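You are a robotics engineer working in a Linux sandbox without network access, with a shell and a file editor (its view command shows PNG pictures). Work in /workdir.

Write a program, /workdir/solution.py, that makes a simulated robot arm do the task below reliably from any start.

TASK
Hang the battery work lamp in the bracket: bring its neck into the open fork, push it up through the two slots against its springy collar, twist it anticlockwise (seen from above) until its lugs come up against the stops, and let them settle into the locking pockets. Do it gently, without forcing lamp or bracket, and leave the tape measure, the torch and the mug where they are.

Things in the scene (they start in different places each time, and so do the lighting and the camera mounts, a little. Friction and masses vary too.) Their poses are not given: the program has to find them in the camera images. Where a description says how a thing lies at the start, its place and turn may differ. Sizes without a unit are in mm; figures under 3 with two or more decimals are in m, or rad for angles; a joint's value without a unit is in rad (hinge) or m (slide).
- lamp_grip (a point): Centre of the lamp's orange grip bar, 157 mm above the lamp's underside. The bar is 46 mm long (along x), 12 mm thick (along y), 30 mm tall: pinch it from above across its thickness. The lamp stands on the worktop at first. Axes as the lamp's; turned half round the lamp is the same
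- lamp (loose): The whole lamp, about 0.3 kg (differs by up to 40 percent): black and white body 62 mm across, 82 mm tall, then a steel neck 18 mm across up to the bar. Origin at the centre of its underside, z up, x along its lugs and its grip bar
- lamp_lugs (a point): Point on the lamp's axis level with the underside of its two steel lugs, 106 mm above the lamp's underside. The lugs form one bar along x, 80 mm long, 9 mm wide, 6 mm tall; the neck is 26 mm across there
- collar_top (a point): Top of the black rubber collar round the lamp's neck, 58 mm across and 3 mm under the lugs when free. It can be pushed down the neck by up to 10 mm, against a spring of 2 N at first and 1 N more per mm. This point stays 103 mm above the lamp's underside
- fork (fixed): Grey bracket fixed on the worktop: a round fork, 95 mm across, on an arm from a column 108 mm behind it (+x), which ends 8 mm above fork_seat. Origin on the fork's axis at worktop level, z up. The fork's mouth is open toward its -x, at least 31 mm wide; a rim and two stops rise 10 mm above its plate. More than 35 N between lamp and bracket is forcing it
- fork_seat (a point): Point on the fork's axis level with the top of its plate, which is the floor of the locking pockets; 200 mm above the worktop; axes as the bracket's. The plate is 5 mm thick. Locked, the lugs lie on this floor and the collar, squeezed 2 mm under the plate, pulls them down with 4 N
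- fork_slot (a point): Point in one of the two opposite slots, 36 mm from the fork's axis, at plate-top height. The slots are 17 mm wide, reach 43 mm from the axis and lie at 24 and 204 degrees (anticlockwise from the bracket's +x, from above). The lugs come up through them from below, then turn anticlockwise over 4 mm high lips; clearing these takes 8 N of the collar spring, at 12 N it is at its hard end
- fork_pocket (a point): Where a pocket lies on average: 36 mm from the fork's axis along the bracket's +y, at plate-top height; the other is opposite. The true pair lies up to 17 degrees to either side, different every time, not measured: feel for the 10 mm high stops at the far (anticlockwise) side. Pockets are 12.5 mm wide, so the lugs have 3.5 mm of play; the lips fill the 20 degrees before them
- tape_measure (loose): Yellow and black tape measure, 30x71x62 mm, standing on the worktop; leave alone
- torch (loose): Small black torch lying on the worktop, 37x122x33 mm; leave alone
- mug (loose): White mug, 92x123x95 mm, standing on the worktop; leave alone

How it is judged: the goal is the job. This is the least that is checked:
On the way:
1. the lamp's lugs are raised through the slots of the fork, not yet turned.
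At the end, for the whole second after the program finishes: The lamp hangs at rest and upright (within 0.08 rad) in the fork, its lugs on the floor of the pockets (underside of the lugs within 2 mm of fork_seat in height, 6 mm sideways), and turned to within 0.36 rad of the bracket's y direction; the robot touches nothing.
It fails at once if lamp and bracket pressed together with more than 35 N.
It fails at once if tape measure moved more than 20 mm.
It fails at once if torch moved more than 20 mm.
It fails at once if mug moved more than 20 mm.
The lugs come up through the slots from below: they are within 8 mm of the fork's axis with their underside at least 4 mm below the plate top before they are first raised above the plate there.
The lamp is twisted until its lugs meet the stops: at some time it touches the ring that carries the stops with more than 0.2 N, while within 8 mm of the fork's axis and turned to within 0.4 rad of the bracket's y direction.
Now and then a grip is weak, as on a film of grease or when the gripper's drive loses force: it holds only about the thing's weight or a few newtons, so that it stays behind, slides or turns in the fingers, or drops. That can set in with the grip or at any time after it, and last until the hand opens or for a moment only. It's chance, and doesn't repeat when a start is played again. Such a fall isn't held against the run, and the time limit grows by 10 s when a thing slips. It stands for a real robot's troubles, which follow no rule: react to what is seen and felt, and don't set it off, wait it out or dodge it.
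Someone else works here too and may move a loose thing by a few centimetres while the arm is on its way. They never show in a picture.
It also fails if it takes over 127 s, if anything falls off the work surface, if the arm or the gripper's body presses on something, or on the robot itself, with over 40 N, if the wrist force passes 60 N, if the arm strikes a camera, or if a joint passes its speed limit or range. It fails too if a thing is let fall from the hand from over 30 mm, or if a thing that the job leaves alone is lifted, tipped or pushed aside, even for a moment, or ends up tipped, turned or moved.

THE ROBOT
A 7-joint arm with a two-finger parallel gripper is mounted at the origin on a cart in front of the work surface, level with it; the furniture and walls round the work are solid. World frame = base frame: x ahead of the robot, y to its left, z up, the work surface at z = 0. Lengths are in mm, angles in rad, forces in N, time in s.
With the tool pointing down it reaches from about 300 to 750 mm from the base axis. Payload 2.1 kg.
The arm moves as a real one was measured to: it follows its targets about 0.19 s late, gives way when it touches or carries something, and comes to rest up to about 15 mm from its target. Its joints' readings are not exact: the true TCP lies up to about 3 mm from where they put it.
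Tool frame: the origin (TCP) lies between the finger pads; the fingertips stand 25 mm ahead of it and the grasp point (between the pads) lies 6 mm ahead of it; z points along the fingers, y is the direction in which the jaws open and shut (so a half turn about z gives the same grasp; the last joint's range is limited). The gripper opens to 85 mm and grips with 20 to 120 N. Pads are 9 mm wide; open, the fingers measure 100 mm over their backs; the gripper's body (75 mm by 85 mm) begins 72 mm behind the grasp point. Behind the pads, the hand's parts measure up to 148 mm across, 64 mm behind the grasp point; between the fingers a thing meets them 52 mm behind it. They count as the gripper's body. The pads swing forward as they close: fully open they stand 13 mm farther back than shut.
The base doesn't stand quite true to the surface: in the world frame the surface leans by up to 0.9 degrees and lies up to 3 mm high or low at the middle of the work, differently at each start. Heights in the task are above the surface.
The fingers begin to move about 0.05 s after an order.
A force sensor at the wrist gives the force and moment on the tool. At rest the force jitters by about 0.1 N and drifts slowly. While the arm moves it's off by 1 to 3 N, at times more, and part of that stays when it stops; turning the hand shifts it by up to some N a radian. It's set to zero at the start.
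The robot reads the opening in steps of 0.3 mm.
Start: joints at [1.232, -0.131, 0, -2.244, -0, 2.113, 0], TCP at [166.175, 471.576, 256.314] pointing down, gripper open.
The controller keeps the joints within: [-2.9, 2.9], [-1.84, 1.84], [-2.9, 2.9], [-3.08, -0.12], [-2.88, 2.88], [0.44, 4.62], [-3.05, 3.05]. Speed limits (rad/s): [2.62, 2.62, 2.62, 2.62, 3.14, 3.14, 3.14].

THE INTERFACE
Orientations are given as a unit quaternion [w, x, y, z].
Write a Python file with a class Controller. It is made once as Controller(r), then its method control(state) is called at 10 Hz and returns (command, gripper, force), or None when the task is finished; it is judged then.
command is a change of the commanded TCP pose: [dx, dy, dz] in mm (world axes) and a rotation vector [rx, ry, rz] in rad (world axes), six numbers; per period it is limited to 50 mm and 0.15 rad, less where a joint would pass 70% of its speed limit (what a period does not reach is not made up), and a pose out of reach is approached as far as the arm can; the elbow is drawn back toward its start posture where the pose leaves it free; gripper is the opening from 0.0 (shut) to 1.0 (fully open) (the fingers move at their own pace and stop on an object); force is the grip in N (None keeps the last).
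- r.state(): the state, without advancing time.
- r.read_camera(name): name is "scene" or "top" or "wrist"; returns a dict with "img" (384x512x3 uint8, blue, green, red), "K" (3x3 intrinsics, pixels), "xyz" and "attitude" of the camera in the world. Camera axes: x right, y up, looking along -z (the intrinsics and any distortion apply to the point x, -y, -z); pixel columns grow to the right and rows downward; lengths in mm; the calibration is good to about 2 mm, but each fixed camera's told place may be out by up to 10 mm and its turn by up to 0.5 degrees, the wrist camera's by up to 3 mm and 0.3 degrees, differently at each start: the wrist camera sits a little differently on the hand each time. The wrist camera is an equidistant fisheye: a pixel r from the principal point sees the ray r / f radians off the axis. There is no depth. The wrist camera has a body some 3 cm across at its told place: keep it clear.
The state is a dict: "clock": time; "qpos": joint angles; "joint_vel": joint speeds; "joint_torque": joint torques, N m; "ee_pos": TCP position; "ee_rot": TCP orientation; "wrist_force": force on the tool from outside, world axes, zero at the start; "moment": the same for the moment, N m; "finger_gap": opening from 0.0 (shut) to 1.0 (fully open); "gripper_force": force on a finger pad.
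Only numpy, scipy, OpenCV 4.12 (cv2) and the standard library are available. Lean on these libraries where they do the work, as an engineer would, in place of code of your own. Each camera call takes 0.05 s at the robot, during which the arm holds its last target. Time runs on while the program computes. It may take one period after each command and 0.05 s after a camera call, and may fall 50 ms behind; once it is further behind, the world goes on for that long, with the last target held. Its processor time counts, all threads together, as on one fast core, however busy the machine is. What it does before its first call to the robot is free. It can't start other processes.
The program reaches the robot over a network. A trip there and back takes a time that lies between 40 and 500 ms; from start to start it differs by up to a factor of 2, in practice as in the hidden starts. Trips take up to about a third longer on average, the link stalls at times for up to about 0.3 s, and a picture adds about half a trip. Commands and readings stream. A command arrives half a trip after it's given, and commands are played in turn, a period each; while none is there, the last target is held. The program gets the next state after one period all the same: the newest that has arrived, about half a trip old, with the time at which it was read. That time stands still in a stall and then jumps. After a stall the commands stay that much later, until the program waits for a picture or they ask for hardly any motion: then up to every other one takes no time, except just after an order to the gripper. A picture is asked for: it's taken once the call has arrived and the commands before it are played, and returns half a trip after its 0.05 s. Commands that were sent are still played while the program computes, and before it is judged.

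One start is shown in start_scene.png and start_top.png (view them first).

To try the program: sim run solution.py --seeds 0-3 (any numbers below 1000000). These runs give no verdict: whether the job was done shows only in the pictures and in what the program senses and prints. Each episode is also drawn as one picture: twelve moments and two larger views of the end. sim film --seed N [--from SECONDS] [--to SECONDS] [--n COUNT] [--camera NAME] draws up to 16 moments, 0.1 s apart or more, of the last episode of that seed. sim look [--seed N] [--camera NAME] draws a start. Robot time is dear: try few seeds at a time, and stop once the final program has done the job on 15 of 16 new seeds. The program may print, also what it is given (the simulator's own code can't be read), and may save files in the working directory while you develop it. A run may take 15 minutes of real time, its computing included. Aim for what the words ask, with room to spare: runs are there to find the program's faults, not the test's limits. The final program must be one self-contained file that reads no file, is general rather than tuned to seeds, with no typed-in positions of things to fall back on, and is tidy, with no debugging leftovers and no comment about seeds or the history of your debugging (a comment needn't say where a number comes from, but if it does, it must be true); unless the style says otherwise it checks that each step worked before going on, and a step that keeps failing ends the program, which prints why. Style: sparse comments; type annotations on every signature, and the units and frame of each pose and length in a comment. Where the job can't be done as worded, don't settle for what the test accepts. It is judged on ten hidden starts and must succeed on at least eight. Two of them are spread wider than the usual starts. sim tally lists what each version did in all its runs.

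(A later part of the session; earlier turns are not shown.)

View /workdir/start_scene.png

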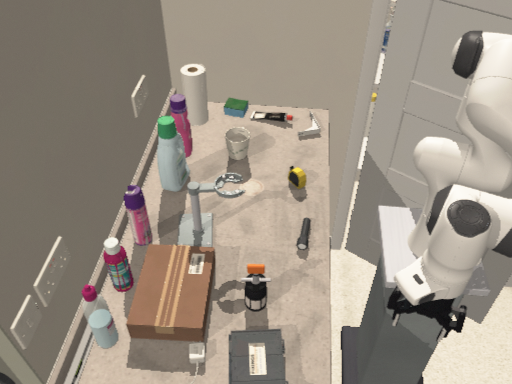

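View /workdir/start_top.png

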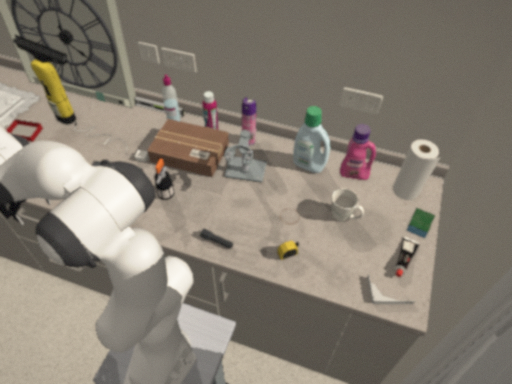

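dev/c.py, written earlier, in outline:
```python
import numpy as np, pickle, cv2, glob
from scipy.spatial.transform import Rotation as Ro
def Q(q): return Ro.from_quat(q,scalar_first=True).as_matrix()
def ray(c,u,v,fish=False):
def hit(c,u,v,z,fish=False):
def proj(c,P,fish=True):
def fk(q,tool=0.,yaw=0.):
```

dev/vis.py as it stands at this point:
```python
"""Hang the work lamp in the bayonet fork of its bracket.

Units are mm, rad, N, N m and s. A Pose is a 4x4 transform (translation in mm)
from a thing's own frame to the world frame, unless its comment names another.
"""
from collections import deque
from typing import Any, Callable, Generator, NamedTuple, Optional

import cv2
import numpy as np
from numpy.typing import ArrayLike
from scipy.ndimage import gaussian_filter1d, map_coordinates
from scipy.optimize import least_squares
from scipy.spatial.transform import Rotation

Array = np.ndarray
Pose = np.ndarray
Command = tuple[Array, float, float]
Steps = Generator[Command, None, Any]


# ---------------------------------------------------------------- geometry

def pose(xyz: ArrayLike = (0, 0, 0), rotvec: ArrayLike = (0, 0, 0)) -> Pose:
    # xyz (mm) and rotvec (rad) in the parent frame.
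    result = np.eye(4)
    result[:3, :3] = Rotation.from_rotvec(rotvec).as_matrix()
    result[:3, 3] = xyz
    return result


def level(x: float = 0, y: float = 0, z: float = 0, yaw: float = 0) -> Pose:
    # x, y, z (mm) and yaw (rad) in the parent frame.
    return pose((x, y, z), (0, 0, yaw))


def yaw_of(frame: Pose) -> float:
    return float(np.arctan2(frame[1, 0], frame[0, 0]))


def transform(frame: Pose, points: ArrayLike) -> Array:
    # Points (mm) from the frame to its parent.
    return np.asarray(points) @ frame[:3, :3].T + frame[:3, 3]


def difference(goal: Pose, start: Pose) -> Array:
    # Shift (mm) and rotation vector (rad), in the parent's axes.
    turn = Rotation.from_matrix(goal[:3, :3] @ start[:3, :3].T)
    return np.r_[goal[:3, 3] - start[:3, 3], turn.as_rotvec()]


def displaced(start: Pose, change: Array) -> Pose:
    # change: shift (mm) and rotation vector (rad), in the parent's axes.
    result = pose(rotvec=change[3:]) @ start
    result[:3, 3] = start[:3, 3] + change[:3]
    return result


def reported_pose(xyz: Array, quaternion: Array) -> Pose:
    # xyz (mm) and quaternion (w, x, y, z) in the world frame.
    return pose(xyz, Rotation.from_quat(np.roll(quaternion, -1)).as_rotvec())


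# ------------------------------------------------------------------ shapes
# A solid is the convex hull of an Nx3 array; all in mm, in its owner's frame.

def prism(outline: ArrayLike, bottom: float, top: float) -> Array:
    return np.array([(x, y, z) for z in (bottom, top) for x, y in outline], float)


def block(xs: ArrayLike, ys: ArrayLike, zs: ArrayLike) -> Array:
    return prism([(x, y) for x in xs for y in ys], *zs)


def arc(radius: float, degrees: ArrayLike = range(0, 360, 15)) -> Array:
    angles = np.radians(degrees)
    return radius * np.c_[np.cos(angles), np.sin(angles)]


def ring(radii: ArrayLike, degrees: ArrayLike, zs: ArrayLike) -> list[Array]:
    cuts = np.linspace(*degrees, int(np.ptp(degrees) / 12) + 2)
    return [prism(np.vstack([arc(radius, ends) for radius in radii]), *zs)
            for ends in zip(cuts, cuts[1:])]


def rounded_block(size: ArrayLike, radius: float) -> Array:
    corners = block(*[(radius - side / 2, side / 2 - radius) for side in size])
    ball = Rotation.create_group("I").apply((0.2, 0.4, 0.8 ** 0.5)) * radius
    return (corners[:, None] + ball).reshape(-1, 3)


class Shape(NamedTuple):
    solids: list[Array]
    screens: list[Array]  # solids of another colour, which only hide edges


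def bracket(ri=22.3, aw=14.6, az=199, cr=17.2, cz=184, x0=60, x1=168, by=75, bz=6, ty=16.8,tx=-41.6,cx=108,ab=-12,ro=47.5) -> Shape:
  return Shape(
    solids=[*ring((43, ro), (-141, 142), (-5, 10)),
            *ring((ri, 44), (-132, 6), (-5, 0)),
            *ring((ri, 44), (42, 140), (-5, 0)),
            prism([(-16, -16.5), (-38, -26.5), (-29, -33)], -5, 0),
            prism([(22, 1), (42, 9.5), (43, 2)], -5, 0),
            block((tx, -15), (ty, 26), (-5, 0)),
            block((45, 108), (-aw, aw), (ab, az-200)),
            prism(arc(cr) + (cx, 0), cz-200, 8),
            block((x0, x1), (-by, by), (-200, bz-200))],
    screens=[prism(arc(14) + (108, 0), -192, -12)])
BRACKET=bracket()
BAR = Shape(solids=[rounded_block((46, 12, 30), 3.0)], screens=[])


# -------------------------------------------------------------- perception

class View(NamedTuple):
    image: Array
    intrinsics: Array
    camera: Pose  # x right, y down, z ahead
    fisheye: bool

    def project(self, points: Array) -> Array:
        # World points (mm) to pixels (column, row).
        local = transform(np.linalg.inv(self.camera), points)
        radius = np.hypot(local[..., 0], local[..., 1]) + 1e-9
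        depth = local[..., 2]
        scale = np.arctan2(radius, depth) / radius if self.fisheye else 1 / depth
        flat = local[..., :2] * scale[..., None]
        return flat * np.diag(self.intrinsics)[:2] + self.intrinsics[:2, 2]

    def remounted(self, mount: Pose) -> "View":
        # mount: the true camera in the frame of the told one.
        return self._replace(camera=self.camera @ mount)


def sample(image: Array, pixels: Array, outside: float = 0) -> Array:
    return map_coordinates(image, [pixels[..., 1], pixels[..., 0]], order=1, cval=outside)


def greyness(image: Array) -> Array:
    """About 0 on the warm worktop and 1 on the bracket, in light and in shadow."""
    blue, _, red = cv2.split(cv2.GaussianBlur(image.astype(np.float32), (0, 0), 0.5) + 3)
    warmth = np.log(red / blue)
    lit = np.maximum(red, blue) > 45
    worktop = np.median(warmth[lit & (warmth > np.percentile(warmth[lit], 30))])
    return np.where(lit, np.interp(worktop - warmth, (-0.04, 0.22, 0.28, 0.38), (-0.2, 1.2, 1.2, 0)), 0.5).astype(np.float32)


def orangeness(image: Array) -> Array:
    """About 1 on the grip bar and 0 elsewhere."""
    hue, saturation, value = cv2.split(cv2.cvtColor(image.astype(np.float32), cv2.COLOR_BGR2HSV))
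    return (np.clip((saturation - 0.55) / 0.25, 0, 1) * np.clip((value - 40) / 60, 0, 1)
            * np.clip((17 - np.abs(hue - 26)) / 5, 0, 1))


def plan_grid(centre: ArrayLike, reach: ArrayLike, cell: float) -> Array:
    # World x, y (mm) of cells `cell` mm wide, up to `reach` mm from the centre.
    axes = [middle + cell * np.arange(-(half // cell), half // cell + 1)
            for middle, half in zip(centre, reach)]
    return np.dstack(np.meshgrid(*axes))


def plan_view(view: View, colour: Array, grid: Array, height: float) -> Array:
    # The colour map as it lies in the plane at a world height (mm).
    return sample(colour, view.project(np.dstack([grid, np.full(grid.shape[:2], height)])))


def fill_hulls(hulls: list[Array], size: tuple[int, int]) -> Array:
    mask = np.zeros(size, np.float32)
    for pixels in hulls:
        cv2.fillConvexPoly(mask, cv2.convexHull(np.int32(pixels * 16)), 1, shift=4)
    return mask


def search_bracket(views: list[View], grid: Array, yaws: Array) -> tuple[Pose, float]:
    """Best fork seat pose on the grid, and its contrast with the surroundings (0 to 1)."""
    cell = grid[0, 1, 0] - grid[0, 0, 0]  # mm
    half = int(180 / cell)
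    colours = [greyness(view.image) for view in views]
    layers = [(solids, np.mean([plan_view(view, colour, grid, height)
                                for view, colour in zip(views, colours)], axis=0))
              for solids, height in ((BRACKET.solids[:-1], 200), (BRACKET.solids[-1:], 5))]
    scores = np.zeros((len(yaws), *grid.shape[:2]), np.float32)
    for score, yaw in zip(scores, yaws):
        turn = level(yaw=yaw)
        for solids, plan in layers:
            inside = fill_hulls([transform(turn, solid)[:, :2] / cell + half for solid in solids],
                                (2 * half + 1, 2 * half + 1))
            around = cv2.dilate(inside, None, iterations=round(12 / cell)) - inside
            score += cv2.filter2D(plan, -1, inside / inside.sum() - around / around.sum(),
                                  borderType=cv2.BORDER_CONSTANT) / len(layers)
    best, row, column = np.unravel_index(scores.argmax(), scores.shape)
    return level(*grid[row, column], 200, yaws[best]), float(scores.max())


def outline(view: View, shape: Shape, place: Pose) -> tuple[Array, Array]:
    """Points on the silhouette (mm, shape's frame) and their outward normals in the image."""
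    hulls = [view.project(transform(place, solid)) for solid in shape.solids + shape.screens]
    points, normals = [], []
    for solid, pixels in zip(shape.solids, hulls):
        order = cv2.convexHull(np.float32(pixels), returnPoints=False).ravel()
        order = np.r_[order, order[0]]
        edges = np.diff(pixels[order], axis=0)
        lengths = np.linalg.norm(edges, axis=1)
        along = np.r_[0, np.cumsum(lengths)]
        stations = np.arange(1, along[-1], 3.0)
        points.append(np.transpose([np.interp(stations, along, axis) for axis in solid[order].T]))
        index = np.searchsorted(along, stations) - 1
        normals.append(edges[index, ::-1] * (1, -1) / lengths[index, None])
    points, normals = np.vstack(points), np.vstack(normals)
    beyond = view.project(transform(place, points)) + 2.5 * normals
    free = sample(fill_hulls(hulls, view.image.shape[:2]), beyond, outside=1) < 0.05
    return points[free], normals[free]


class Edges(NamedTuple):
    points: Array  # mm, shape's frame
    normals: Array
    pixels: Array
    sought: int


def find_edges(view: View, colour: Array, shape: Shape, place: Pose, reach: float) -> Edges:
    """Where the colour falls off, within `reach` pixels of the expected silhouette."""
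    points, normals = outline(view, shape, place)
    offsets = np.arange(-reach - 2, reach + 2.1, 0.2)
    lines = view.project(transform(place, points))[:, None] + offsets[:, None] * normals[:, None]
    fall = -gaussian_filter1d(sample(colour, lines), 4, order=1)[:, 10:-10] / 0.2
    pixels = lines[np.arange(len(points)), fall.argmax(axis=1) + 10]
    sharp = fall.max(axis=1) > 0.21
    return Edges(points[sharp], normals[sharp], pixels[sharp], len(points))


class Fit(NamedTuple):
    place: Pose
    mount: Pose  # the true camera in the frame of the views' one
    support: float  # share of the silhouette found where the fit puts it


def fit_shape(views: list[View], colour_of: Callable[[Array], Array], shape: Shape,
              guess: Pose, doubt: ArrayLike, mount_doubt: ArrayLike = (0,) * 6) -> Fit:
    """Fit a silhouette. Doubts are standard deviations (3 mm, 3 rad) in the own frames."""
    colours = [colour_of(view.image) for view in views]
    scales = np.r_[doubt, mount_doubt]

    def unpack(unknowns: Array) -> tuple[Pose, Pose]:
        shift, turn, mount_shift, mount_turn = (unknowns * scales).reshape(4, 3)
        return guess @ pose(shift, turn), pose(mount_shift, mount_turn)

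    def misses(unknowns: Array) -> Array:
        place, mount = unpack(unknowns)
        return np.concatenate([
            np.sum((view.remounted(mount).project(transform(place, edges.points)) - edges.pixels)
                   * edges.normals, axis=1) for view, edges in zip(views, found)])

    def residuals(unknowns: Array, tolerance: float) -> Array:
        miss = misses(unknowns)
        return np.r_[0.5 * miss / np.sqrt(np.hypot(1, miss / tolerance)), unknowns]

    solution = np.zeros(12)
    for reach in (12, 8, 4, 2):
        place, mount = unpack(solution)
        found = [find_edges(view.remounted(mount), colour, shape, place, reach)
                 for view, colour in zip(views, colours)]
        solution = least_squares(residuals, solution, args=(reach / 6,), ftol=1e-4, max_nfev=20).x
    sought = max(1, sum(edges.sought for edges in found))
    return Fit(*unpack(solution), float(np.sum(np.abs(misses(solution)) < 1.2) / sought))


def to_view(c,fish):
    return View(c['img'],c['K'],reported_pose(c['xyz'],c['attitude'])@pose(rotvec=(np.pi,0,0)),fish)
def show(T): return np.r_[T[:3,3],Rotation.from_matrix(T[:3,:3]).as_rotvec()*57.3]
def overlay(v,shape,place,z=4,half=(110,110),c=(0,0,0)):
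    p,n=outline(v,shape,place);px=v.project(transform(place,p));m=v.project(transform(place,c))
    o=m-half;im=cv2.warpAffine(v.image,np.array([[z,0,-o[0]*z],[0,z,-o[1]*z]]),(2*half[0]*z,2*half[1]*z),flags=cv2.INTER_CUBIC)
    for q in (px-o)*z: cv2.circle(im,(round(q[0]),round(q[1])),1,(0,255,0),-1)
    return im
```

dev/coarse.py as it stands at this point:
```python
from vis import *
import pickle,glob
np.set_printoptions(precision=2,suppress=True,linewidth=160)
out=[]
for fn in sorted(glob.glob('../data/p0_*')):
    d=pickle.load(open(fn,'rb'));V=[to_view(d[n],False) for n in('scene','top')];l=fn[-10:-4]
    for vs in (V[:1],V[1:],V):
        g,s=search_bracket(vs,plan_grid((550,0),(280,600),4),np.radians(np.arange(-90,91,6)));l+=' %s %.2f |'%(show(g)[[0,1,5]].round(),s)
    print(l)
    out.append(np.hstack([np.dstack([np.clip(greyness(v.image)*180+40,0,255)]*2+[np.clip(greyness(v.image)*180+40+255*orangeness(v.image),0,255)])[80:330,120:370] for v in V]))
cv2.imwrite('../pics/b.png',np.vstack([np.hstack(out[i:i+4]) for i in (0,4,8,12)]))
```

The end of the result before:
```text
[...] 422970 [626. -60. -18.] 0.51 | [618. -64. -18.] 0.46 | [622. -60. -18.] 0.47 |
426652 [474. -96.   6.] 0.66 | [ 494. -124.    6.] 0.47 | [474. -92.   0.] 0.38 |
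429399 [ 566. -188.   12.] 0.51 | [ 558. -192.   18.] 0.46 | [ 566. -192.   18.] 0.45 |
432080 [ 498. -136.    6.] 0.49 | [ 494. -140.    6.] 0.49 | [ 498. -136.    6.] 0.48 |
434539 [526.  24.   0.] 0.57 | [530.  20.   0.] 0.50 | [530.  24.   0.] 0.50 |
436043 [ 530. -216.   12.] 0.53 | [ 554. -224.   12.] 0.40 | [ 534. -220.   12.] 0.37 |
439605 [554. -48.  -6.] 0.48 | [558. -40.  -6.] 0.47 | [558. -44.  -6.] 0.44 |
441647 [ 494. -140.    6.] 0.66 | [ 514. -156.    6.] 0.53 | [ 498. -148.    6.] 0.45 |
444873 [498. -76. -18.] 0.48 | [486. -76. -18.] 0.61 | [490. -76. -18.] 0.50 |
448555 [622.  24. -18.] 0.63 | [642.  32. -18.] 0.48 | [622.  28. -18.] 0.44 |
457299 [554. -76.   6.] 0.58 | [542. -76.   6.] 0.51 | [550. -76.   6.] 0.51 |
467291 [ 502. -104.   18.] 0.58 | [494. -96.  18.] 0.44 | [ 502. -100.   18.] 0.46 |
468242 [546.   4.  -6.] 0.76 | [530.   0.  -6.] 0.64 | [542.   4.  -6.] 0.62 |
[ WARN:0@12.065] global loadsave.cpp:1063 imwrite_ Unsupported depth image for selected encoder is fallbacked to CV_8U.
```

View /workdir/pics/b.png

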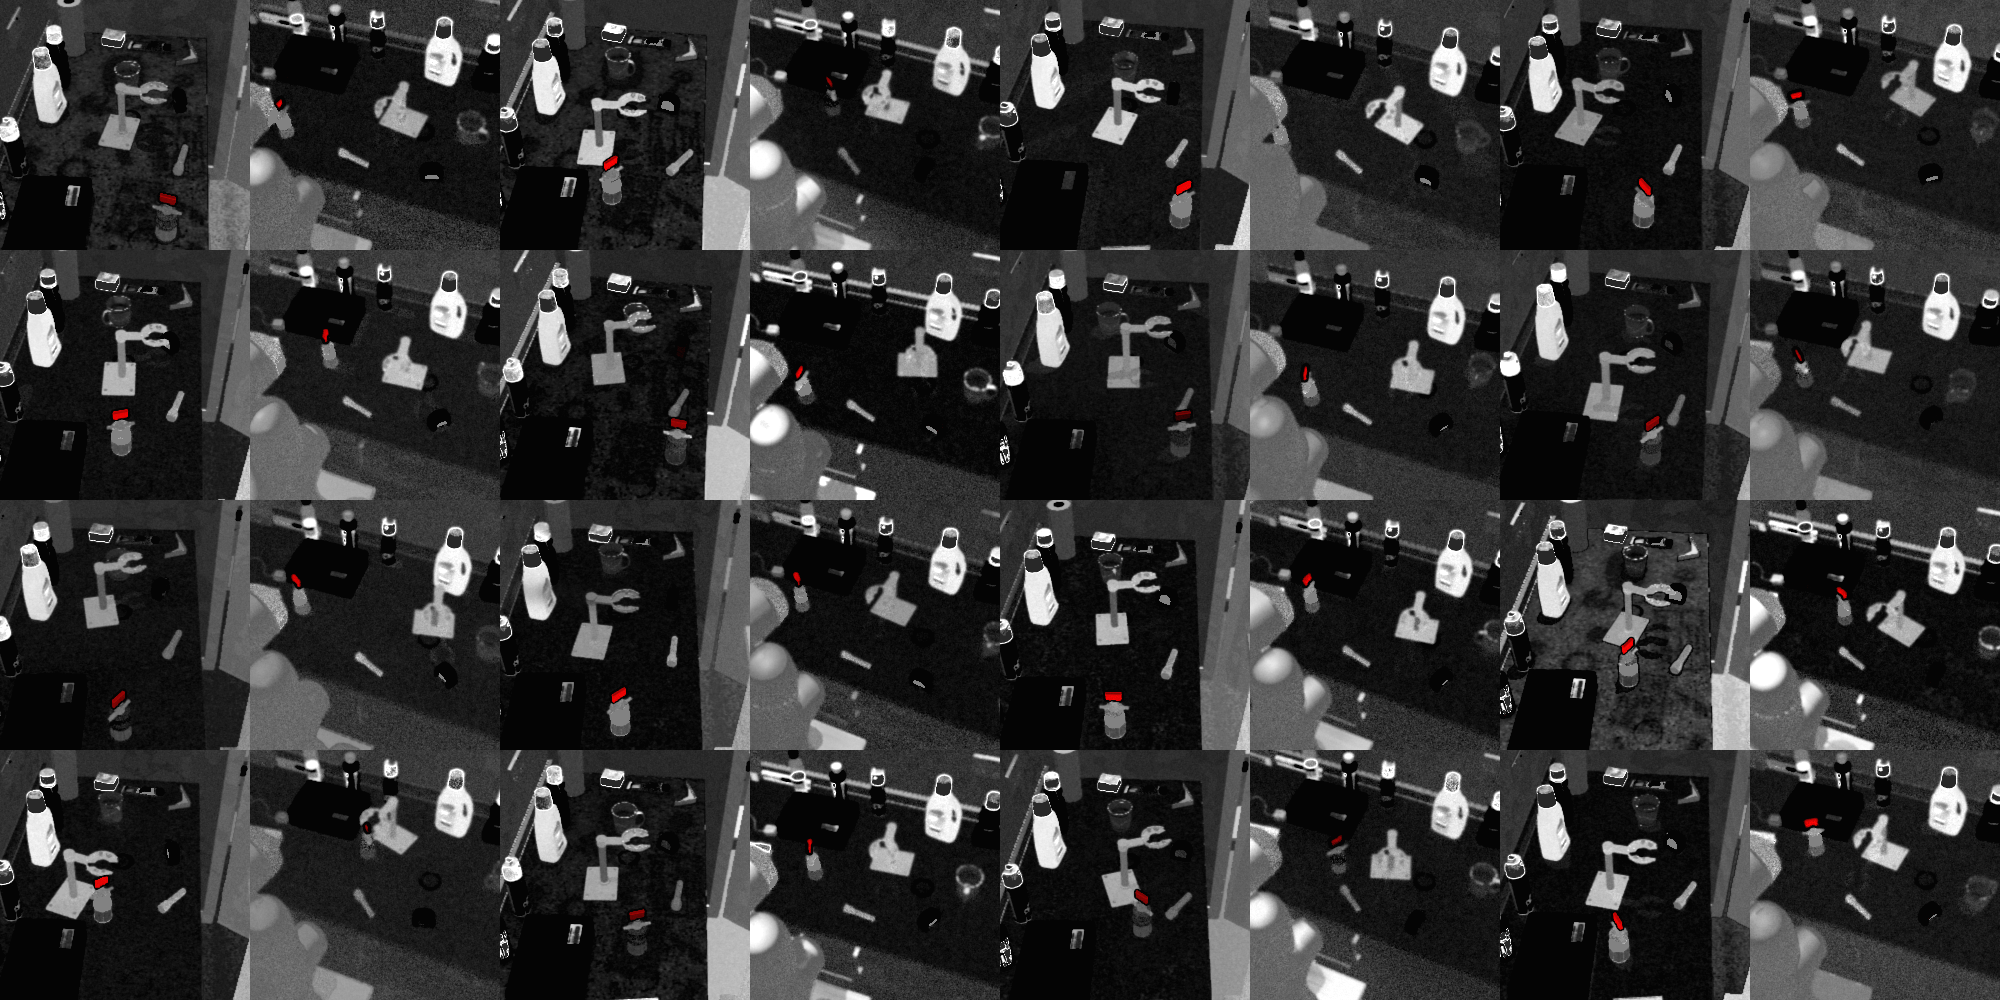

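```bash
cd /workdir/dev; python3 - <<'E'
s=open('vis.py').read()
tail=s[s.index('def to_view'):]
s=s[:s.index('def to_view')]
a=s.index('def bracket(');b=s.index('BAR = ')
s=s[:a]+'''# Origin at the fork's seat. Rim, plate, arm, column cap and, last, the foot.
BRACKET = Shape(
    solids=[*ring((43, 47.5), (-141, 142), (-5, 10)),
            *ring((22.3, 44), (-132, 6), (-5, 0)),
            *ring((22.3, 44), (42, 140), (-5, 0)),
            prism([(-16, -16.5), (-38, -26.5), (-29, -33)], -5, 0),
            prism([(22, 1), (42, 9.5), (43, 2)], -5, 0),
            block((-41.5, -15), (16.8, 26), (-5, 0)),
            block((45, 108), (-14.6, 14.6), (-12.5, -1)),
            prism(arc(17) + (108, 0), -19, 8),
            block((60, 170), (-75, 75), (-200, -194.5))],
    screens=[prism(arc(14) + (108, 0), -194, -19)])
# Origin at the centre of the grip bar.
'''+s[b:]
a=s.index('def greyness');b=s.index('def plan_grid')
s=s[:a]+'''def warmth(image: Array) -> tuple[Array, Array]:
    """Log of red over blue beyond the worktop's, which shadows hardly alter, and where it is valid."""
    blue, _, red = cv2.split(cv2.GaussianBlur(image.astype(np.float32), (0, 0), 0.5) + 3)
    ratio = np.log(red / blue)
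    lit = np.maximum(red, blue) > 40
    return ratio - np.percentile(ratio[lit], 65), lit


def greyness(image: Array) -> Array:
    """About 1 on the bracket and 0 on the worktop."""
    excess, lit = warmth(image)
    grey = np.interp(-excess, (-0.04, 0.22, 0.3, 0.4), (-0.2, 1.2, 1.2, 0))
    return np.where(lit, grey, 0.5).astype(np.float32)


def orangeness(image: Array) -> Array:
    """About 1 on the grip bar and 0 elsewhere."""
    hue, saturation, value = cv2.split(cv2.cvtColor(image.astype(np.float32), cv2.COLOR_BGR2HSV))
    return np.clip(np.min([(warmth(image)[0] - 0.6) / 0.4, saturation * value / 100,
                           (16 - np.abs(hue - 27)) / 4], axis=0), 0, 1).astype(np.float32)


'''+s[b:]
a=s.index('def search_bracket');b=s.index('def outline')
s=s[:a]+'''def match_in_plan(plan: Array, solids: list[Array], cell: float, yaws: Array) -> Array:
    """Contrast of a footprint with its surroundings, per yaw (rad) and cell (`cell` mm wide)."""
    half = int((np.linalg.norm(np.vstack(solids)[:, :2], axis=1).max() + 12) / cell)
    scores = []
    for yaw in yaws:
        turn = level(yaw=yaw)
        inside = fill_hulls([transform(turn, solid)[:, :2] / cell + half for solid in solids],
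                            (2 * half + 1, 2 * half + 1))
        around = cv2.dilate(inside, None, iterations=round(12 / cell)) - inside
        scores.append(cv2.filter2D(plan, -1, inside / inside.sum() - around / around.sum(),
                                   borderType=cv2.BORDER_CONSTANT))
    return np.array(scores)


def best_match(scores: Array, grid: Array, height: float, yaws: Array) -> tuple[Pose, float]:
    # The best pose, at a world height (mm), and its score.
    turn, row, column = np.unravel_index(scores.argmax(), scores.shape)
    return level(*grid[row, column], height, yaws[turn]), float(scores.max())


def search_bracket(views: list[View], grid: Array, yaws: Array) -> tuple[Pose, float]:
    """The seat pose at which all views best show both fork and foot, and its score."""
    cell = grid[0, 1, 0] - grid[0, 0, 0]  # mm
    scores = []
    for view in views:
        colour = greyness(view.image)
        for solids, height in ((BRACKET.solids[:-1], SEAT_HEIGHT), (BRACKET.solids[-1:], 5)):
            scores.append(match_in_plan(plan_view(view, colour, grid, height), solids, cell, yaws))
    # Calibration errors let the views disagree by a few cells.
    agreed = maximum_filter(scores, (1, 1, 9, 9)).min(axis=0)
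    return best_match(0.7 * agreed + 0.3 * np.mean(scores, axis=0), grid, SEAT_HEIGHT, yaws)


def search_bar(view: View, grid: Array, height: float) -> tuple[Pose, float]:
    """The best pose of an upright grip bar centred at a world height (mm), and its score."""
    yaws = np.radians(np.arange(0, 180, 10))
    plan = plan_view(view, orangeness(view.image), grid, height)
    scores = match_in_plan(plan, BAR.solids, grid[0, 1, 0] - grid[0, 0, 0], yaws)
    return best_match(scores, grid, height, yaws)


'''+s[b:]
s=s.replace("gaussian_filter1d, map_coordinates","gaussian_filter1d, map_coordinates, maximum_filter")
s=s.replace('''Steps = Generator[Command, None, Any]
''','''Steps = Generator[Command, None, Any]

SEAT_HEIGHT = 200.0  # mm, fork seat above the worktop
BAR_HEIGHT = 157.0  # mm, bar centre above the lamp's underside
BAR_OVER_LUGS = 51.0  # mm, bar centre above the lugs' underside
TCP_OVER_BAR = 3.0  # mm, TCP above the bar centre when gripping

# Places of the lugs' underside in the seat frame: mm, and rad from its x axis.
STANDOFF = 100.0  # from the fork's axis, clear of the rim
CARRY_HEIGHT = -10.0
ENTRY_HEIGHT = -18.0
TWIST_HEIGHT = 6.0
SLOT_ANGLE = np.radians(24)
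SUPPORTED_ANGLE = np.radians(48)  # from here on the plate is under both lugs
FIRST_STOP_ANGLE = np.radians(71)
LAST_STOP_ANGLE = np.radians(116)

SEATED_PULL = 4.0  # N, collar spring with the lugs on the seat
COLLAR_RATE = 1.0  # N/mm
STOP_TORQUE = 0.2  # N m beyond the collar's friction
GRIP_FORCE = 80.0  # N
OPEN, AJAR, SHUT = 1.0, 0.6, 0.0
FULL_GAP = 85.0  # mm between the open pads
ATTEMPTS = 4


class Setback(Exception):
    """A step did not work, but the job may be tried again."""


class Failure(Exception):
    """The job cannot go on."""
''')
open('top.py','w').write(s)
open('vis.py','w').write("import sys;sys.path.insert(0,'/workdir')\nfrom solution import *\n"+tail)
E
cat > bottom.py <<'E'
# --------------------------------------------------------------------- arm

# Modified Denavit-Hartenberg rows up to the TCP: a (mm), d (mm), alpha (quarter turns).
LINKS = ((0, 333, 0), (0, 0, -1), (0, 316, 1), (82.5, 0, 1), (-82.5, 384, -1), (0, 0, 1),
         (88, 273.4, 1))
# An approximate model of the arm as springs with dry friction in the joints.
JOINT_STIFFNESS = np.diag([40, 30, 50, 25, 35, 25, 10])  # N m/rad
TOOL_STIFFNESS = np.diag([256, 256, 256, 11.5, 11.5, 11.5])  # N/m and N m/rad
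JOINT_FRICTION = np.array([1.0, 0.66, 0.57, 0.47, 0.8, 0.7, 0.23])  # N m
JOINT_BIAS = np.array([-0.1, 0.65, 0.15, -0.35, 0, 0.05, 0.05])  # N m
TO_MM = np.array([1000, 1000, 1000, 1, 1, 1])


def jacobian(joints: Array) -> Array:
    # Joint motion (rad) to TCP motion (m and rad, world axes).
    frames = [np.eye(4)]
    for (a, d, alpha), angle in zip(LINKS, joints):
        frames.append(frames[-1] @ pose((a, 0, 0), (alpha * np.pi / 2, 0, 0)) @ level(z=d, yaw=angle))
    axes, origins = np.array(frames)[1:, :3, 2], np.array(frames)[1:, :3, 3]
    return np.hstack([np.cross(axes, origins[-1] - origins) / 1000, axes]).T


def never() -> bool:
    return False


class Arm:
    """Makes the soft, sticking arm follow a TCP pose; each motion yields one command a period."""

    def __init__(self, state: dict) -> None:
        self.state = state
        self.fresh = True
        self.wrenches: deque[Array] = deque([np.zeros(6)], maxlen=3)
        self.goal = self.sent = self.aim = self.tcp  # TCP poses: wanted, commanded, trimmed
        self.recent_goals = deque([self.goal] * 8, maxlen=8)
        self.trim = np.zeros(6)  # mm and rad, world axes
        self.trim_gain = np.full(6, 0.09)
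        self.sliding = np.zeros(7)
        self.load = 0.0  # N expected to pull the hand down
        self.opening = OPEN

    def update(self, state: dict) -> None:
        self.fresh = state["clock"] > self.state["clock"]
        self.state = state
        if self.fresh:
            self.wrenches.append(np.r_[state["wrist_force"], state["moment"]])

    @property
    def tcp(self) -> Pose:
        return reported_pose(self.state["ee_pos"], self.state["ee_rot"])

    @property
    def wrench(self) -> Array:
        # Smoothed force (N) and moment (N m) on the tool, world axes.
        return np.mean(self.wrenches, axis=0)

    @property
    def gap(self) -> float:
        return self.state["finger_gap"] * FULL_GAP  # mm

    def step(self) -> Steps:
        # Only the error that no recent goal explains is integrated, so lag winds nothing up.
        tcp = self.tcp
        errors = np.array([difference(goal, tcp) for goal in self.recent_goals])[:-2]
        slack = np.repeat((0.2, 0.0015), 3)  # mm, rad
        error = np.clip(0, errors.min(axis=0) - slack, errors.max(axis=0) + slack)
        limit = np.repeat((12, 0.05), 3)  # mm, rad
        if self.fresh:
            self.trim = np.clip(self.trim + self.trim_gain * error.clip(-limit / 3, limit / 3),
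                                -limit, limit)
        self.recent_goals.append(self.goal)

        # Lead the aim by the stretch that overcomes joint friction and carries the load.
        aim = displaced(self.goal, self.trim)
        jac = jacobian(self.state["qpos"])
        joint_motion = np.linalg.pinv(jac) @ (difference(aim, self.aim) / TO_MM)
        self.sliding = np.clip(self.sliding + joint_motion / 0.0007, -1, 1)
        torque = JOINT_FRICTION * self.sliding - JOINT_BIAS + jac[2] * self.load
        stretch = np.linalg.solve(JOINT_STIFFNESS + jac.T @ TOOL_STIFFNESS @ jac, torque)
        change = difference(displaced(aim, TO_MM * (jac @ stretch)), self.sent)
        change /= max(1, np.linalg.norm(change[:3]) / 45, np.linalg.norm(change[3:]) / 0.14)
        self.aim, self.sent = aim, displaced(self.sent, change)
        yield change, self.opening, GRIP_FORCE

    def wait(self, seconds: float, until: Callable[[], bool] = never) -> Steps:
        for _ in range(round(seconds * 10)):
            if until():
                return True
            yield from self.step()
        return until()

    def follow(self, path: list[Pose], until: Callable[[], bool] = never) -> Steps:
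        """Take one TCP pose a period; returns whether `until` cut the path short."""
        for goal in path:
            if until():
                return True
            self.goal = goal
            yield from self.step()
        return False

    def line(self, goal: Pose, speed: float, turn_speed: float = 0.8) -> list[Pose]:
        # TCP poses to the goal, at mean speeds in mm/s and rad/s.
        change = difference(goal, self.goal)
        seconds = max(np.linalg.norm(change[:3]) / speed, np.linalg.norm(change[3:]) / turn_speed)
        phases = np.linspace(0, np.pi, int(seconds * 10) + 4)[1:]
        return [displaced(self.goal, change * (1 - np.cos(phase)) / 2) for phase in phases]

    def near_goal(self, tolerance: float) -> bool:
        # tolerance in mm; a turn counts by its effect 100 mm away.
        error = difference(self.goal, self.tcp)
        return max(np.linalg.norm(error[:3]), 100 * np.linalg.norm(error[3:])) < tolerance

    def move(self, goal: Pose, speed: float, turn_speed: float = 0.8, tolerance: float = 5,
             until: Callable[[], bool] = never) -> Steps:
        """Go to a TCP pose (mm/s, rad/s, mm); returns whether `until` cut the move short."""
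        if (yield from self.follow(self.line(goal, speed, turn_speed) + [goal] * 4, until)):
            return True
        yield from self.wait(2, lambda: until() or self.near_goal(tolerance))
        return until()

    def halt(self) -> None:
        self.goal = self.tcp
        self.recent_goals.extend([self.goal] * len(self.recent_goals))

    def set_fingers(self, opening: float) -> Steps:
        self.opening = opening
        yield from self.wait(0.5)
        yield from self.wait(1.5, lambda: abs(self.gap - opening * FULL_GAP) < 2 or (
            opening == SHUT and self.state["gripper_force"] > GRIP_FORCE / 4))
        yield from self.wait(0.2)


# -------------------------------------------------------------------- task

GRIP = pose((0, 0, TCP_OVER_BAR), (np.pi, 0, 0))  # the gripping TCP in the bar's frame


class Controller:
    def __init__(self, r: Any) -> None:
        self.robot = r
        self.arm = Arm(r.state())
        self.mount = np.eye(4)  # true wrist camera in the frame of the told one
        self.seat = np.eye(4)  # fork seat
        self.stand = np.eye(4)  # grip bar where the lamp last stood on the worktop
        self.held = np.linalg.inv(GRIP)  # grip bar in the TCP frame
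        self.tare = np.zeros(6)  # wrench with nothing touched
        self.weight = 0.0  # N
        self.steps = self.job()

    def control(self, state: dict) -> Optional[Command]:
        self.arm.update(state)
        return next(self.steps, None)

    def say(self, message: str) -> None:
        print(f"{self.arm.state['clock']:5.1f} s  {message}")

    def job(self) -> Steps:
        try:
            yield from self.survey()
            yield from self.pick_up()
            yield from self.enter_fork()
            yield from self.push_up(SLOT_ANGLE)
            yield from self.twist()
            yield from self.lower_into_pockets()
            yield from self.let_go()
            self.confirm_hanging()
        except (Setback, Failure) as reason:
            self.say(f"Giving up: {reason}.")

    # Sensing

    def look(self, camera: str = "wrist") -> View:
        shot = self.robot.read_camera(camera)
        told = reported_pose(shot["xyz"], shot["attitude"]) @ pose(rotvec=(np.pi, 0, 0))
        view = View(shot["img"], shot["K"], told, fisheye=camera == "wrist")
        return view.remounted(self.mount) if view.fisheye else view

    def lugs(self) -> Pose:
        # The held lamp's lugs in the seat frame.
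        return np.linalg.inv(self.seat) @ self.arm.tcp @ self.held @ level(z=-BAR_OVER_LUGS)

    def tcp_for(self, lugs: Pose) -> Pose:
        # The TCP pose that puts the held lamp's lugs at a pose in the seat frame.
        return self.seat @ lugs @ level(z=BAR_OVER_LUGS) @ np.linalg.inv(self.held)

    def felt(self) -> Array:
        return self.arm.wrench - self.tare

    def pull(self) -> float:
        return -self.felt()[2]

    def bumped(self) -> bool:
        return np.linalg.norm(self.felt()[:3]) > 6

    def dropped(self) -> bool:
        return self.arm.gap < 8

    def find_bar(self, near: Pose, reach: float) -> Optional[Pose]:
        """The upright bar within `reach` mm of a pose, as high over the worktop as that pose."""
        view = self.look()
        rough, score = search_bar(view, plan_grid(near[:2, 3], (reach, reach), 2), near[2, 3])
        if score < 0.3:
            return None
        rough, near = np.linalg.inv(self.seat) @ (rough, near)  # seat frame
        yaw = yaw_of(near) + (yaw_of(rough) - yaw_of(near) + np.pi / 2) % np.pi - np.pi / 2
        guess = self.seat @ level(*rough[:2, 3], near[2, 3], yaw)
        fit = fit_shape([view], orangeness, BAR, guess, (8, 8, 1.2, 0.003, 0.003, 0.2))
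        return fit.place if fit.support > 0.6 else None

    def measure_hold(self) -> float:
        """Find the bar in the fingers; returns how far (mm) the lugs have shifted there."""
        view = self.look()
        view = view._replace(camera=self.camera_in_hand @ self.mount)
        fit = fit_shape([view], orangeness, BAR, self.held, (1, 1, 2, 0.003, 0.01, 0.01))
        self.say(f"hold {difference(fit.place, self.held)} {fit.support} {fit.place[:3,3]}")
        self.held = fit.place
        return 0

    # Steps

    def survey(self) -> Steps:
        arm = self.arm
        self.camera_in_hand = np.linalg.inv(arm.tcp) @ self.look().camera
        views = [self.look("scene"), self.look("top")]
        workspace = plan_grid((520, 0), (280, 600), 4)
        seat, score = search_bracket(views, workspace, np.radians(np.arange(-78, 79, 6)))
        self.stand, bar_score = search_bar(views[0], workspace, BAR_HEIGHT)
        if score < 0.2 or bar_score < 0.2:
            raise Failure("the fixed cameras do not show both bracket and lamp")
        views = []
        for yaw in (np.pi / 2, 0.2):
            goal = seat @ level(yaw=yaw) @ level(40, 0, 70) @ GRIP
            yield from arm.move(goal, 250)
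            yield from arm.wait(0.3)
            views.append(self.look())
            if len(views) == 1:
                seat, _ = search_bracket(views, plan_grid(seat[:2, 3], (200, 200), 2.5),
                                         yaw_of(seat) + np.radians(np.arange(-15, 16, 3)))
        fit = fit_shape(views, greyness, BRACKET, seat, (8, 8, 4, 0.01, 0.01, 0.1),
                        (2, 2, 2, 0.003, 0.003, 0.003))
        if fit.support < 0.4:
            raise Setback("the wrist camera cannot make out the fork")
        self.seat, self.mount = fit.place, fit.mount
        stand = transform(np.linalg.inv(self.seat), self.stand[:3, 3])  # mm, seat frame
        self.stand = self.seat @ level(*stand[:2], BAR_HEIGHT, SLOT_ANGLE)
        self.say(f"Fork found at {self.seat[:3, 3].round(1)} mm.")

    def grasp(self, near: Pose) -> Steps:
        """Grip the bar last known at a pose; returns where it was."""
        arm = self.arm
        bar = near
        for _ in range(ATTEMPTS + 2):
            yield from arm.move(bar @ level(z=45) @ GRIP, 100, tolerance=3)
            seen = self.find_bar(bar, 100)
            if seen is None:
                raise Setback("the lamp is not under the hand")
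            shift = difference(seen, bar)
            bar = seen
            if np.linalg.norm(shift[:2]) > 6 or abs(shift[5]) > 0.15:
                continue
            self.tare = arm.wrench
            if (yield from arm.move(bar @ GRIP, 50, tolerance=1.3, until=self.bumped)):
                continue
            seen = self.find_bar(bar, 60)
            if seen is None or np.linalg.norm(difference(seen @ GRIP, arm.tcp)[:2]) > 3:
                continue
            yield from arm.set_fingers(SHUT)
            if abs(arm.gap - 12) < 3:
                self.held = np.linalg.inv(arm.tcp) @ seen
                return seen
            yield from arm.set_fingers(AJAR)
        raise Setback("the fingers do not close on the bar")

    def pick_up(self) -> Steps:
        arm = self.arm
        arm.opening = AJAR
        yield from arm.move(self.stand @ level(25, 0, 105) @ GRIP, 220)
        bar = self.find_bar(self.stand, 160)
        if bar is None:
            raise Setback("no standing lamp in sight")
        self.stand = yield from self.grasp(bar)
        self.measure_hold()
        arm.load = 3.0
        lift = SEAT_HEIGHT + CARRY_HEIGHT + BAR_OVER_LUGS - BAR_HEIGHT  # mm
        yield from arm.move(level(z=lift) @ arm.goal, 70, until=self.dropped)
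        yield from arm.wait(0.3)
        self.weight = arm.load = float(np.clip(self.pull(), 1.5, 4.5))
        if self.dropped():
            raise Setback("the lamp stayed behind")
        self.measure_hold()
        self.say(f"Lamp lifted, {self.weight:.1f} N.")

    def carry(self, goal: Pose) -> Steps:
        """Take the lamp to a TCP pose, swerving round the fork."""
        path = self.arm.line(goal, 130)
        for waypoint in path:
            offset = waypoint[:2, 3] - self.seat[:2, 3]  # mm, world axes
            waypoint[:2, 3] += offset * max(0, (STANDOFF - 3) / np.linalg.norm(offset) - 1)
        if (yield from self.arm.follow(path, self.dropped)):
            raise Setback("the lamp fell from the hand")

    def enter_fork(self) -> Steps:
        arm = self.arm
        yield from self.carry(self.tcp_for(level(-STANDOFF, 0, CARRY_HEIGHT, SLOT_ANGLE)))
        yield from arm.move(self.tcp_for(level(-STANDOFF, 0, ENTRY_HEIGHT, SLOT_ANGLE)), 40, tolerance=2.5)
        self.measure_hold()
        self.tare = arm.wrench
        inside = self.tcp_for(level(0, 0, ENTRY_HEIGHT, SLOT_ANGLE))
        if (yield from arm.move(inside, 35, tolerance=1.2, until=self.bumped)):
            raise Setback("the lamp touched the fork on its way in")
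        self.measure_hold()
        self.tare = arm.wrench
        self.say("Neck in the fork.")

    def slide(self, lugs: Pose, speed: float, until: Callable[[], bool]) -> Steps:
        """Move the lugs to a pose in the seat frame (mm/s), bearing the collar's spring."""
        arm = self.arm
        end = self.tcp_for(lugs)
        for goal in arm.line(end, speed) + [end] * 6:
            height = lugs[2, 3] + goal[2, 3] - end[2, 3]  # mm, lugs above the seat
            arm.load = self.weight + float(np.clip(SEATED_PULL + COLLAR_RATE * height, 0, 12))
            if (yield from arm.follow([goal], until)):
                return True
        return until()

    def spring_error(self) -> float:
        # N of pull beyond what the collar should give at the lugs' present height.
        return self.pull() - max(0, SEATED_PULL + COLLAR_RATE * self.lugs()[2, 3])

    def push_up(self, angle: float) -> Steps:
        # angle: rad, of the lugs in the seat frame.
        top = level(0, 0, TWIST_HEIGHT, angle)
        for _ in range(ATTEMPTS):
            if (yield from self.slide(top, 8, lambda: abs(self.spring_error()) > 5)):
                raise Setback("the lugs caught under the plate" if self.spring_error() > 0
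                              else "the lamp slid in the fingers")
            self.say(f"up {self.lugs()[:3,3]} {self.felt()}")
            if abs(self.pull() - SEATED_PULL - COLLAR_RATE * TWIST_HEIGHT) < 0.8:
                self.say(f"Lugs above the lips, collar at {self.pull():.1f} N.")
                return
            # The spring gauges the height better than the camera does.
            self.seat = self.seat @ level(z=-np.clip(self.spring_error() / COLLAR_RATE, -1.5, 1.5))
        raise Setback("the collar does not reach its working force")

    def twist(self) -> Steps:
        arm = self.arm
        top = level(0, 0, TWIST_HEIGHT)
        arm.trim_gain[5] = 0
        path = arm.line(self.tcp_for(top @ level(yaw=FIRST_STOP_ANGLE)), 10, 0.2)
        if (yield from arm.follow(path, lambda: self.pull() < 6 or self.felt()[5] < -0.7)):
            raise Setback("the twist was interrupted")
        friction = -self.felt()[5]
        angle = FIRST_STOP_ANGLE
        while self.tare[5] - arm.wrenches[-1][5] < friction + STOP_TORQUE:
            if self.pull() < 6:
                raise Setback("the lamp slid in the fingers")
            if angle > LAST_STOP_ANGLE:
                raise Setback("no stop was felt")
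            angle += 0.005 * arm.fresh
            yield from arm.follow([self.tcp_for(top @ level(yaw=angle))])
        self.say(f"Stops felt at {np.degrees(yaw_of(self.lugs())):.1f} degrees. {friction}")
        arm.halt()
        yield from arm.wait(0.5)

    def lower_into_pockets(self) -> Steps:
        lugs = self.lugs()
        down = level(*lugs[:2, 3], -5, yaw_of(lugs) - 0.015)
        yield from self.slide(down, 5, lambda: self.pull() < 0)
        self.say(f"down {self.lugs()[:3,3]} {self.felt()}")
        self.arm.halt()

    def let_go(self) -> Steps:
        arm = self.arm
        self.last = arm.tcp @ self.held
        arm.load = 0
        yield from arm.wait(0.3)
        yield from arm.set_fingers(AJAR)
        yield from arm.move(level(z=50) @ arm.goal, 60)

    def confirm_hanging(self) -> None:
        bar = self.find_bar(self.last, 40)
        lugs = np.linalg.inv(self.seat) @ bar @ level(z=-BAR_OVER_LUGS)
        self.say(f"hang {lugs[:3,3]} {np.degrees(yaw_of(lugs))}")
E
cat top.py bottom.py > ../solution.py
cat > hook.py <<'E'


import pickle as _pk
np.set_printoptions(precision=2,suppress=True,linewidth=160)
_Base=Controller;_fit=fit_shape;_fits=[];_VERB=False
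def fit_shape(views,col,shape,guess,*a,**k):
    f=_fit(views,col,shape,guess,*a,**k)
    _fits.append(([tuple(v) for v in views],'BRACKET' if shape is BRACKET else 'BAR',guess,tuple(f)))
    sh=lambda T:np.r_[T[:3,3],Rotation.from_matrix(T[:3,:3]).as_rotvec()*57.3]
    if _VERB or shape is BRACKET or f.support<.7: print('     fit',sh(np.linalg.inv(guess)@f.place),'%.2f'%f.support,sh(f.mount) if shape is BRACKET else '')
    return f
class Controller(_Base):
    def __init__(s,r):
        super().__init__(r);s._log=[];s._pics=[];s._id=0
    def look(s,camera='wrist'):
        v=super().look(camera);s._pics.append((s.arm.state['clock'],camera,tuple(v)))
        if camera=='scene' and not s._id: s._id=int(v.camera[0,3]*1000);print('id',s._id)
        return v
    def _dump(s): _pk.dump((s._log,s._pics,_fits),open('/workdir/data/r_%d.pkl'%s._id,'wb'))
    def control(s,st):
        try: c=super().control(st)
        except Exception: s._dump();raise
        a=s.arm;s._log.append(dict(st=st,goal=a.goal,sent=a.sent,tcp=a.tcp,trim=a.trim.copy(),lugs=s.lugs(),tare=s.tare,load=a.load,seat=s.seat,held=s.held))
        if c is None or (st['clock']>122 and len(s._log)%30==0): s._dump()
        return c
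E
cat > pl.py <<'E'
from vis import *
from c import plot
import pickle
log,pics,fits=pickle.load(open(f'/workdir/data/r_{sys.argv[1]}.pkl','rb'));t0,t1=map(float,sys.argv[2:4])
log=[l for l in log if t0<=l['st']['clock']<=t1];t=np.array([l['st']['clock'] for l in log])
L=np.array([show(l['lugs']) for l in log]);W=np.array([np.r_[l['st']['wrist_force'],l['st']['moment']]-l['tare'] for l in log]);E=np.array([difference(l['tcp'],l['goal']) for l in log]);T=np.array([l['trim'] for l in log])
plot([('err xyz',t,E[:,:3].clip(-6,6)),('err rot mrad',t,(E[:,3:]*1e3).clip(-30,30)),('trim',t,T*[1,1,1,200,200,200]),('lugs xy',t,L[:,:2].clip(-4,4)),('lugs z',t,L[:,2].clip(-20,30)),('yaw',t,L[:,5]),('F',t,W[:,:3]),('Mz',t,W[:,5]),('gap,gf',t,[(l['st']['finger_gap']*85,l['st']['gripper_force']) for l in log])],'/workdir/pics/a.png',H=135,W=1400)
im=[overlay(View(*v[0]),BAR,f[0],3,(60,70)) for v,n,g,f in fits if n=='BAR']
while len(im)%4: im.append(im[0]*0)
cv2.imwrite('/workdir/pics/b.png',np.vstack([np.hstack(im[i:i+4]) for i in range(0,len(im),4)]))
E
cat > coarse.py <<'E'
from vis import *
import solution,pickle,glob,time
np.set_printoptions(precision=2,suppress=True,linewidth=160)
bm=solution.best_match
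def b2(scores,grid,h,y):
    p,s=bm(scores,grid,h,y);far=np.linalg.norm(grid-p[:2,3],axis=2)>90;return p,(s,scores.max(0)[far].max())
solution.best_match=b2
for fn in sorted(glob.glob('../data/p0_*')):
    d=pickle.load(open(fn,'rb'));V=[to_view(d[n],False) for n in('scene','top')];G=plan_grid((520,0),(280,600),4);t=time.time()
    r=[search_bracket(V,G,np.radians(np.arange(-78,79,6)))]+[search_bar(v,G,157) for v in V]
    print(fn[-10:-4],*[(str(show(g)[[0,1,5]].round())+str(np.array(s))) for g,s in r],'%.2f'%(time.time()-t))
E
OMP_NUM_THREADS=1 python3 coarse.py
```

```text
412451 [492. -96. -12.][0.39 0.17] [424. 260. 150.][0.6 0. ] [444. 264.  30.][0.49 0.  ] 0.69
412666 [544.  -8.   0.][0.48 0.22] [576. 180.  60.][0.8 0. ] [588. 180.  60.][0.45 0.  ] 0.53
415367 [492. -60. -18.][0.57 0.25] [368. 256.  40.][0.81 0.  ] [ 240. -600.    0.][0. 0.] 0.59
422970 [624. -60. -18.][0.41 0.16] [484. 252. 120.][0.85 0.  ] [480. 244. 150.][0.65 0.  ] 0.63
426652 [ 480. -100.    0.][0.35 0.16] [548. 188.  40.][0.73 0.  ] [580. 180.  20.][0.78 0.  ] 0.61
429399 [ 564. -192.   18.][0.36 0.2 ] [416. 180. 150.][0.47 0.11] [412. 180.   0.][0.7  0.01] 0.62
432080 [ 496. -136.    6.][0.41 0.15] [412. 176.  30.][0.34 0.  ] [400. 180.  20.][0.6 0. ] 0.62
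434539 [528.  24.   0.][0.45 0.17] [472. 212.  60.][0.55 0.01] [476. 212.  60.][0.36 0.  ] 0.60
436043 [ 536. -220.   12.][0.27 0.17] [536. 280.  60.][0.69 0.  ] [572. 292.  50.][0.77 0.  ] 0.57
439605 [556. -44.  -6.][0.4  0.15] [544. 272.  60.][0.78 0.  ] [560. 284.  50.][0.78 0.  ] 0.65
441647 [ 500. -148.    6.][0.43 0.19] [556. 280. 160.][0.7 0. ] [576. 272.  10.][0.71 0.  ] 0.62
444873 [492. -76. -18.][0.48 0.19] [576. 100.  70.][0.81 0.  ] [572. 104.  60.][0.8 0. ] 0.54
448555 [628.  28. -18.][0.44 0.18] [620.  56.  60.][0.74 0.  ] [628.  56.  30.][0.21 0.  ] 0.56
457299 [548. -76.   6.][0.46 0.19] [524. 180.  30.][0.5 0. ] [528. 188.  20.][0.62 0.  ] 0.66
467291 [ 500. -100.   18.][0.37 0.17] [532. 108. 130.][0.68 0.  ] [528. 116. 160.][0.58 0.  ] 0.60
468242 [540.   8. -12.][0.56 0.24] [592. 232. 120.][0.81 0.  ] [576. 236. 150.][0.64 0.  ] 0.65
```

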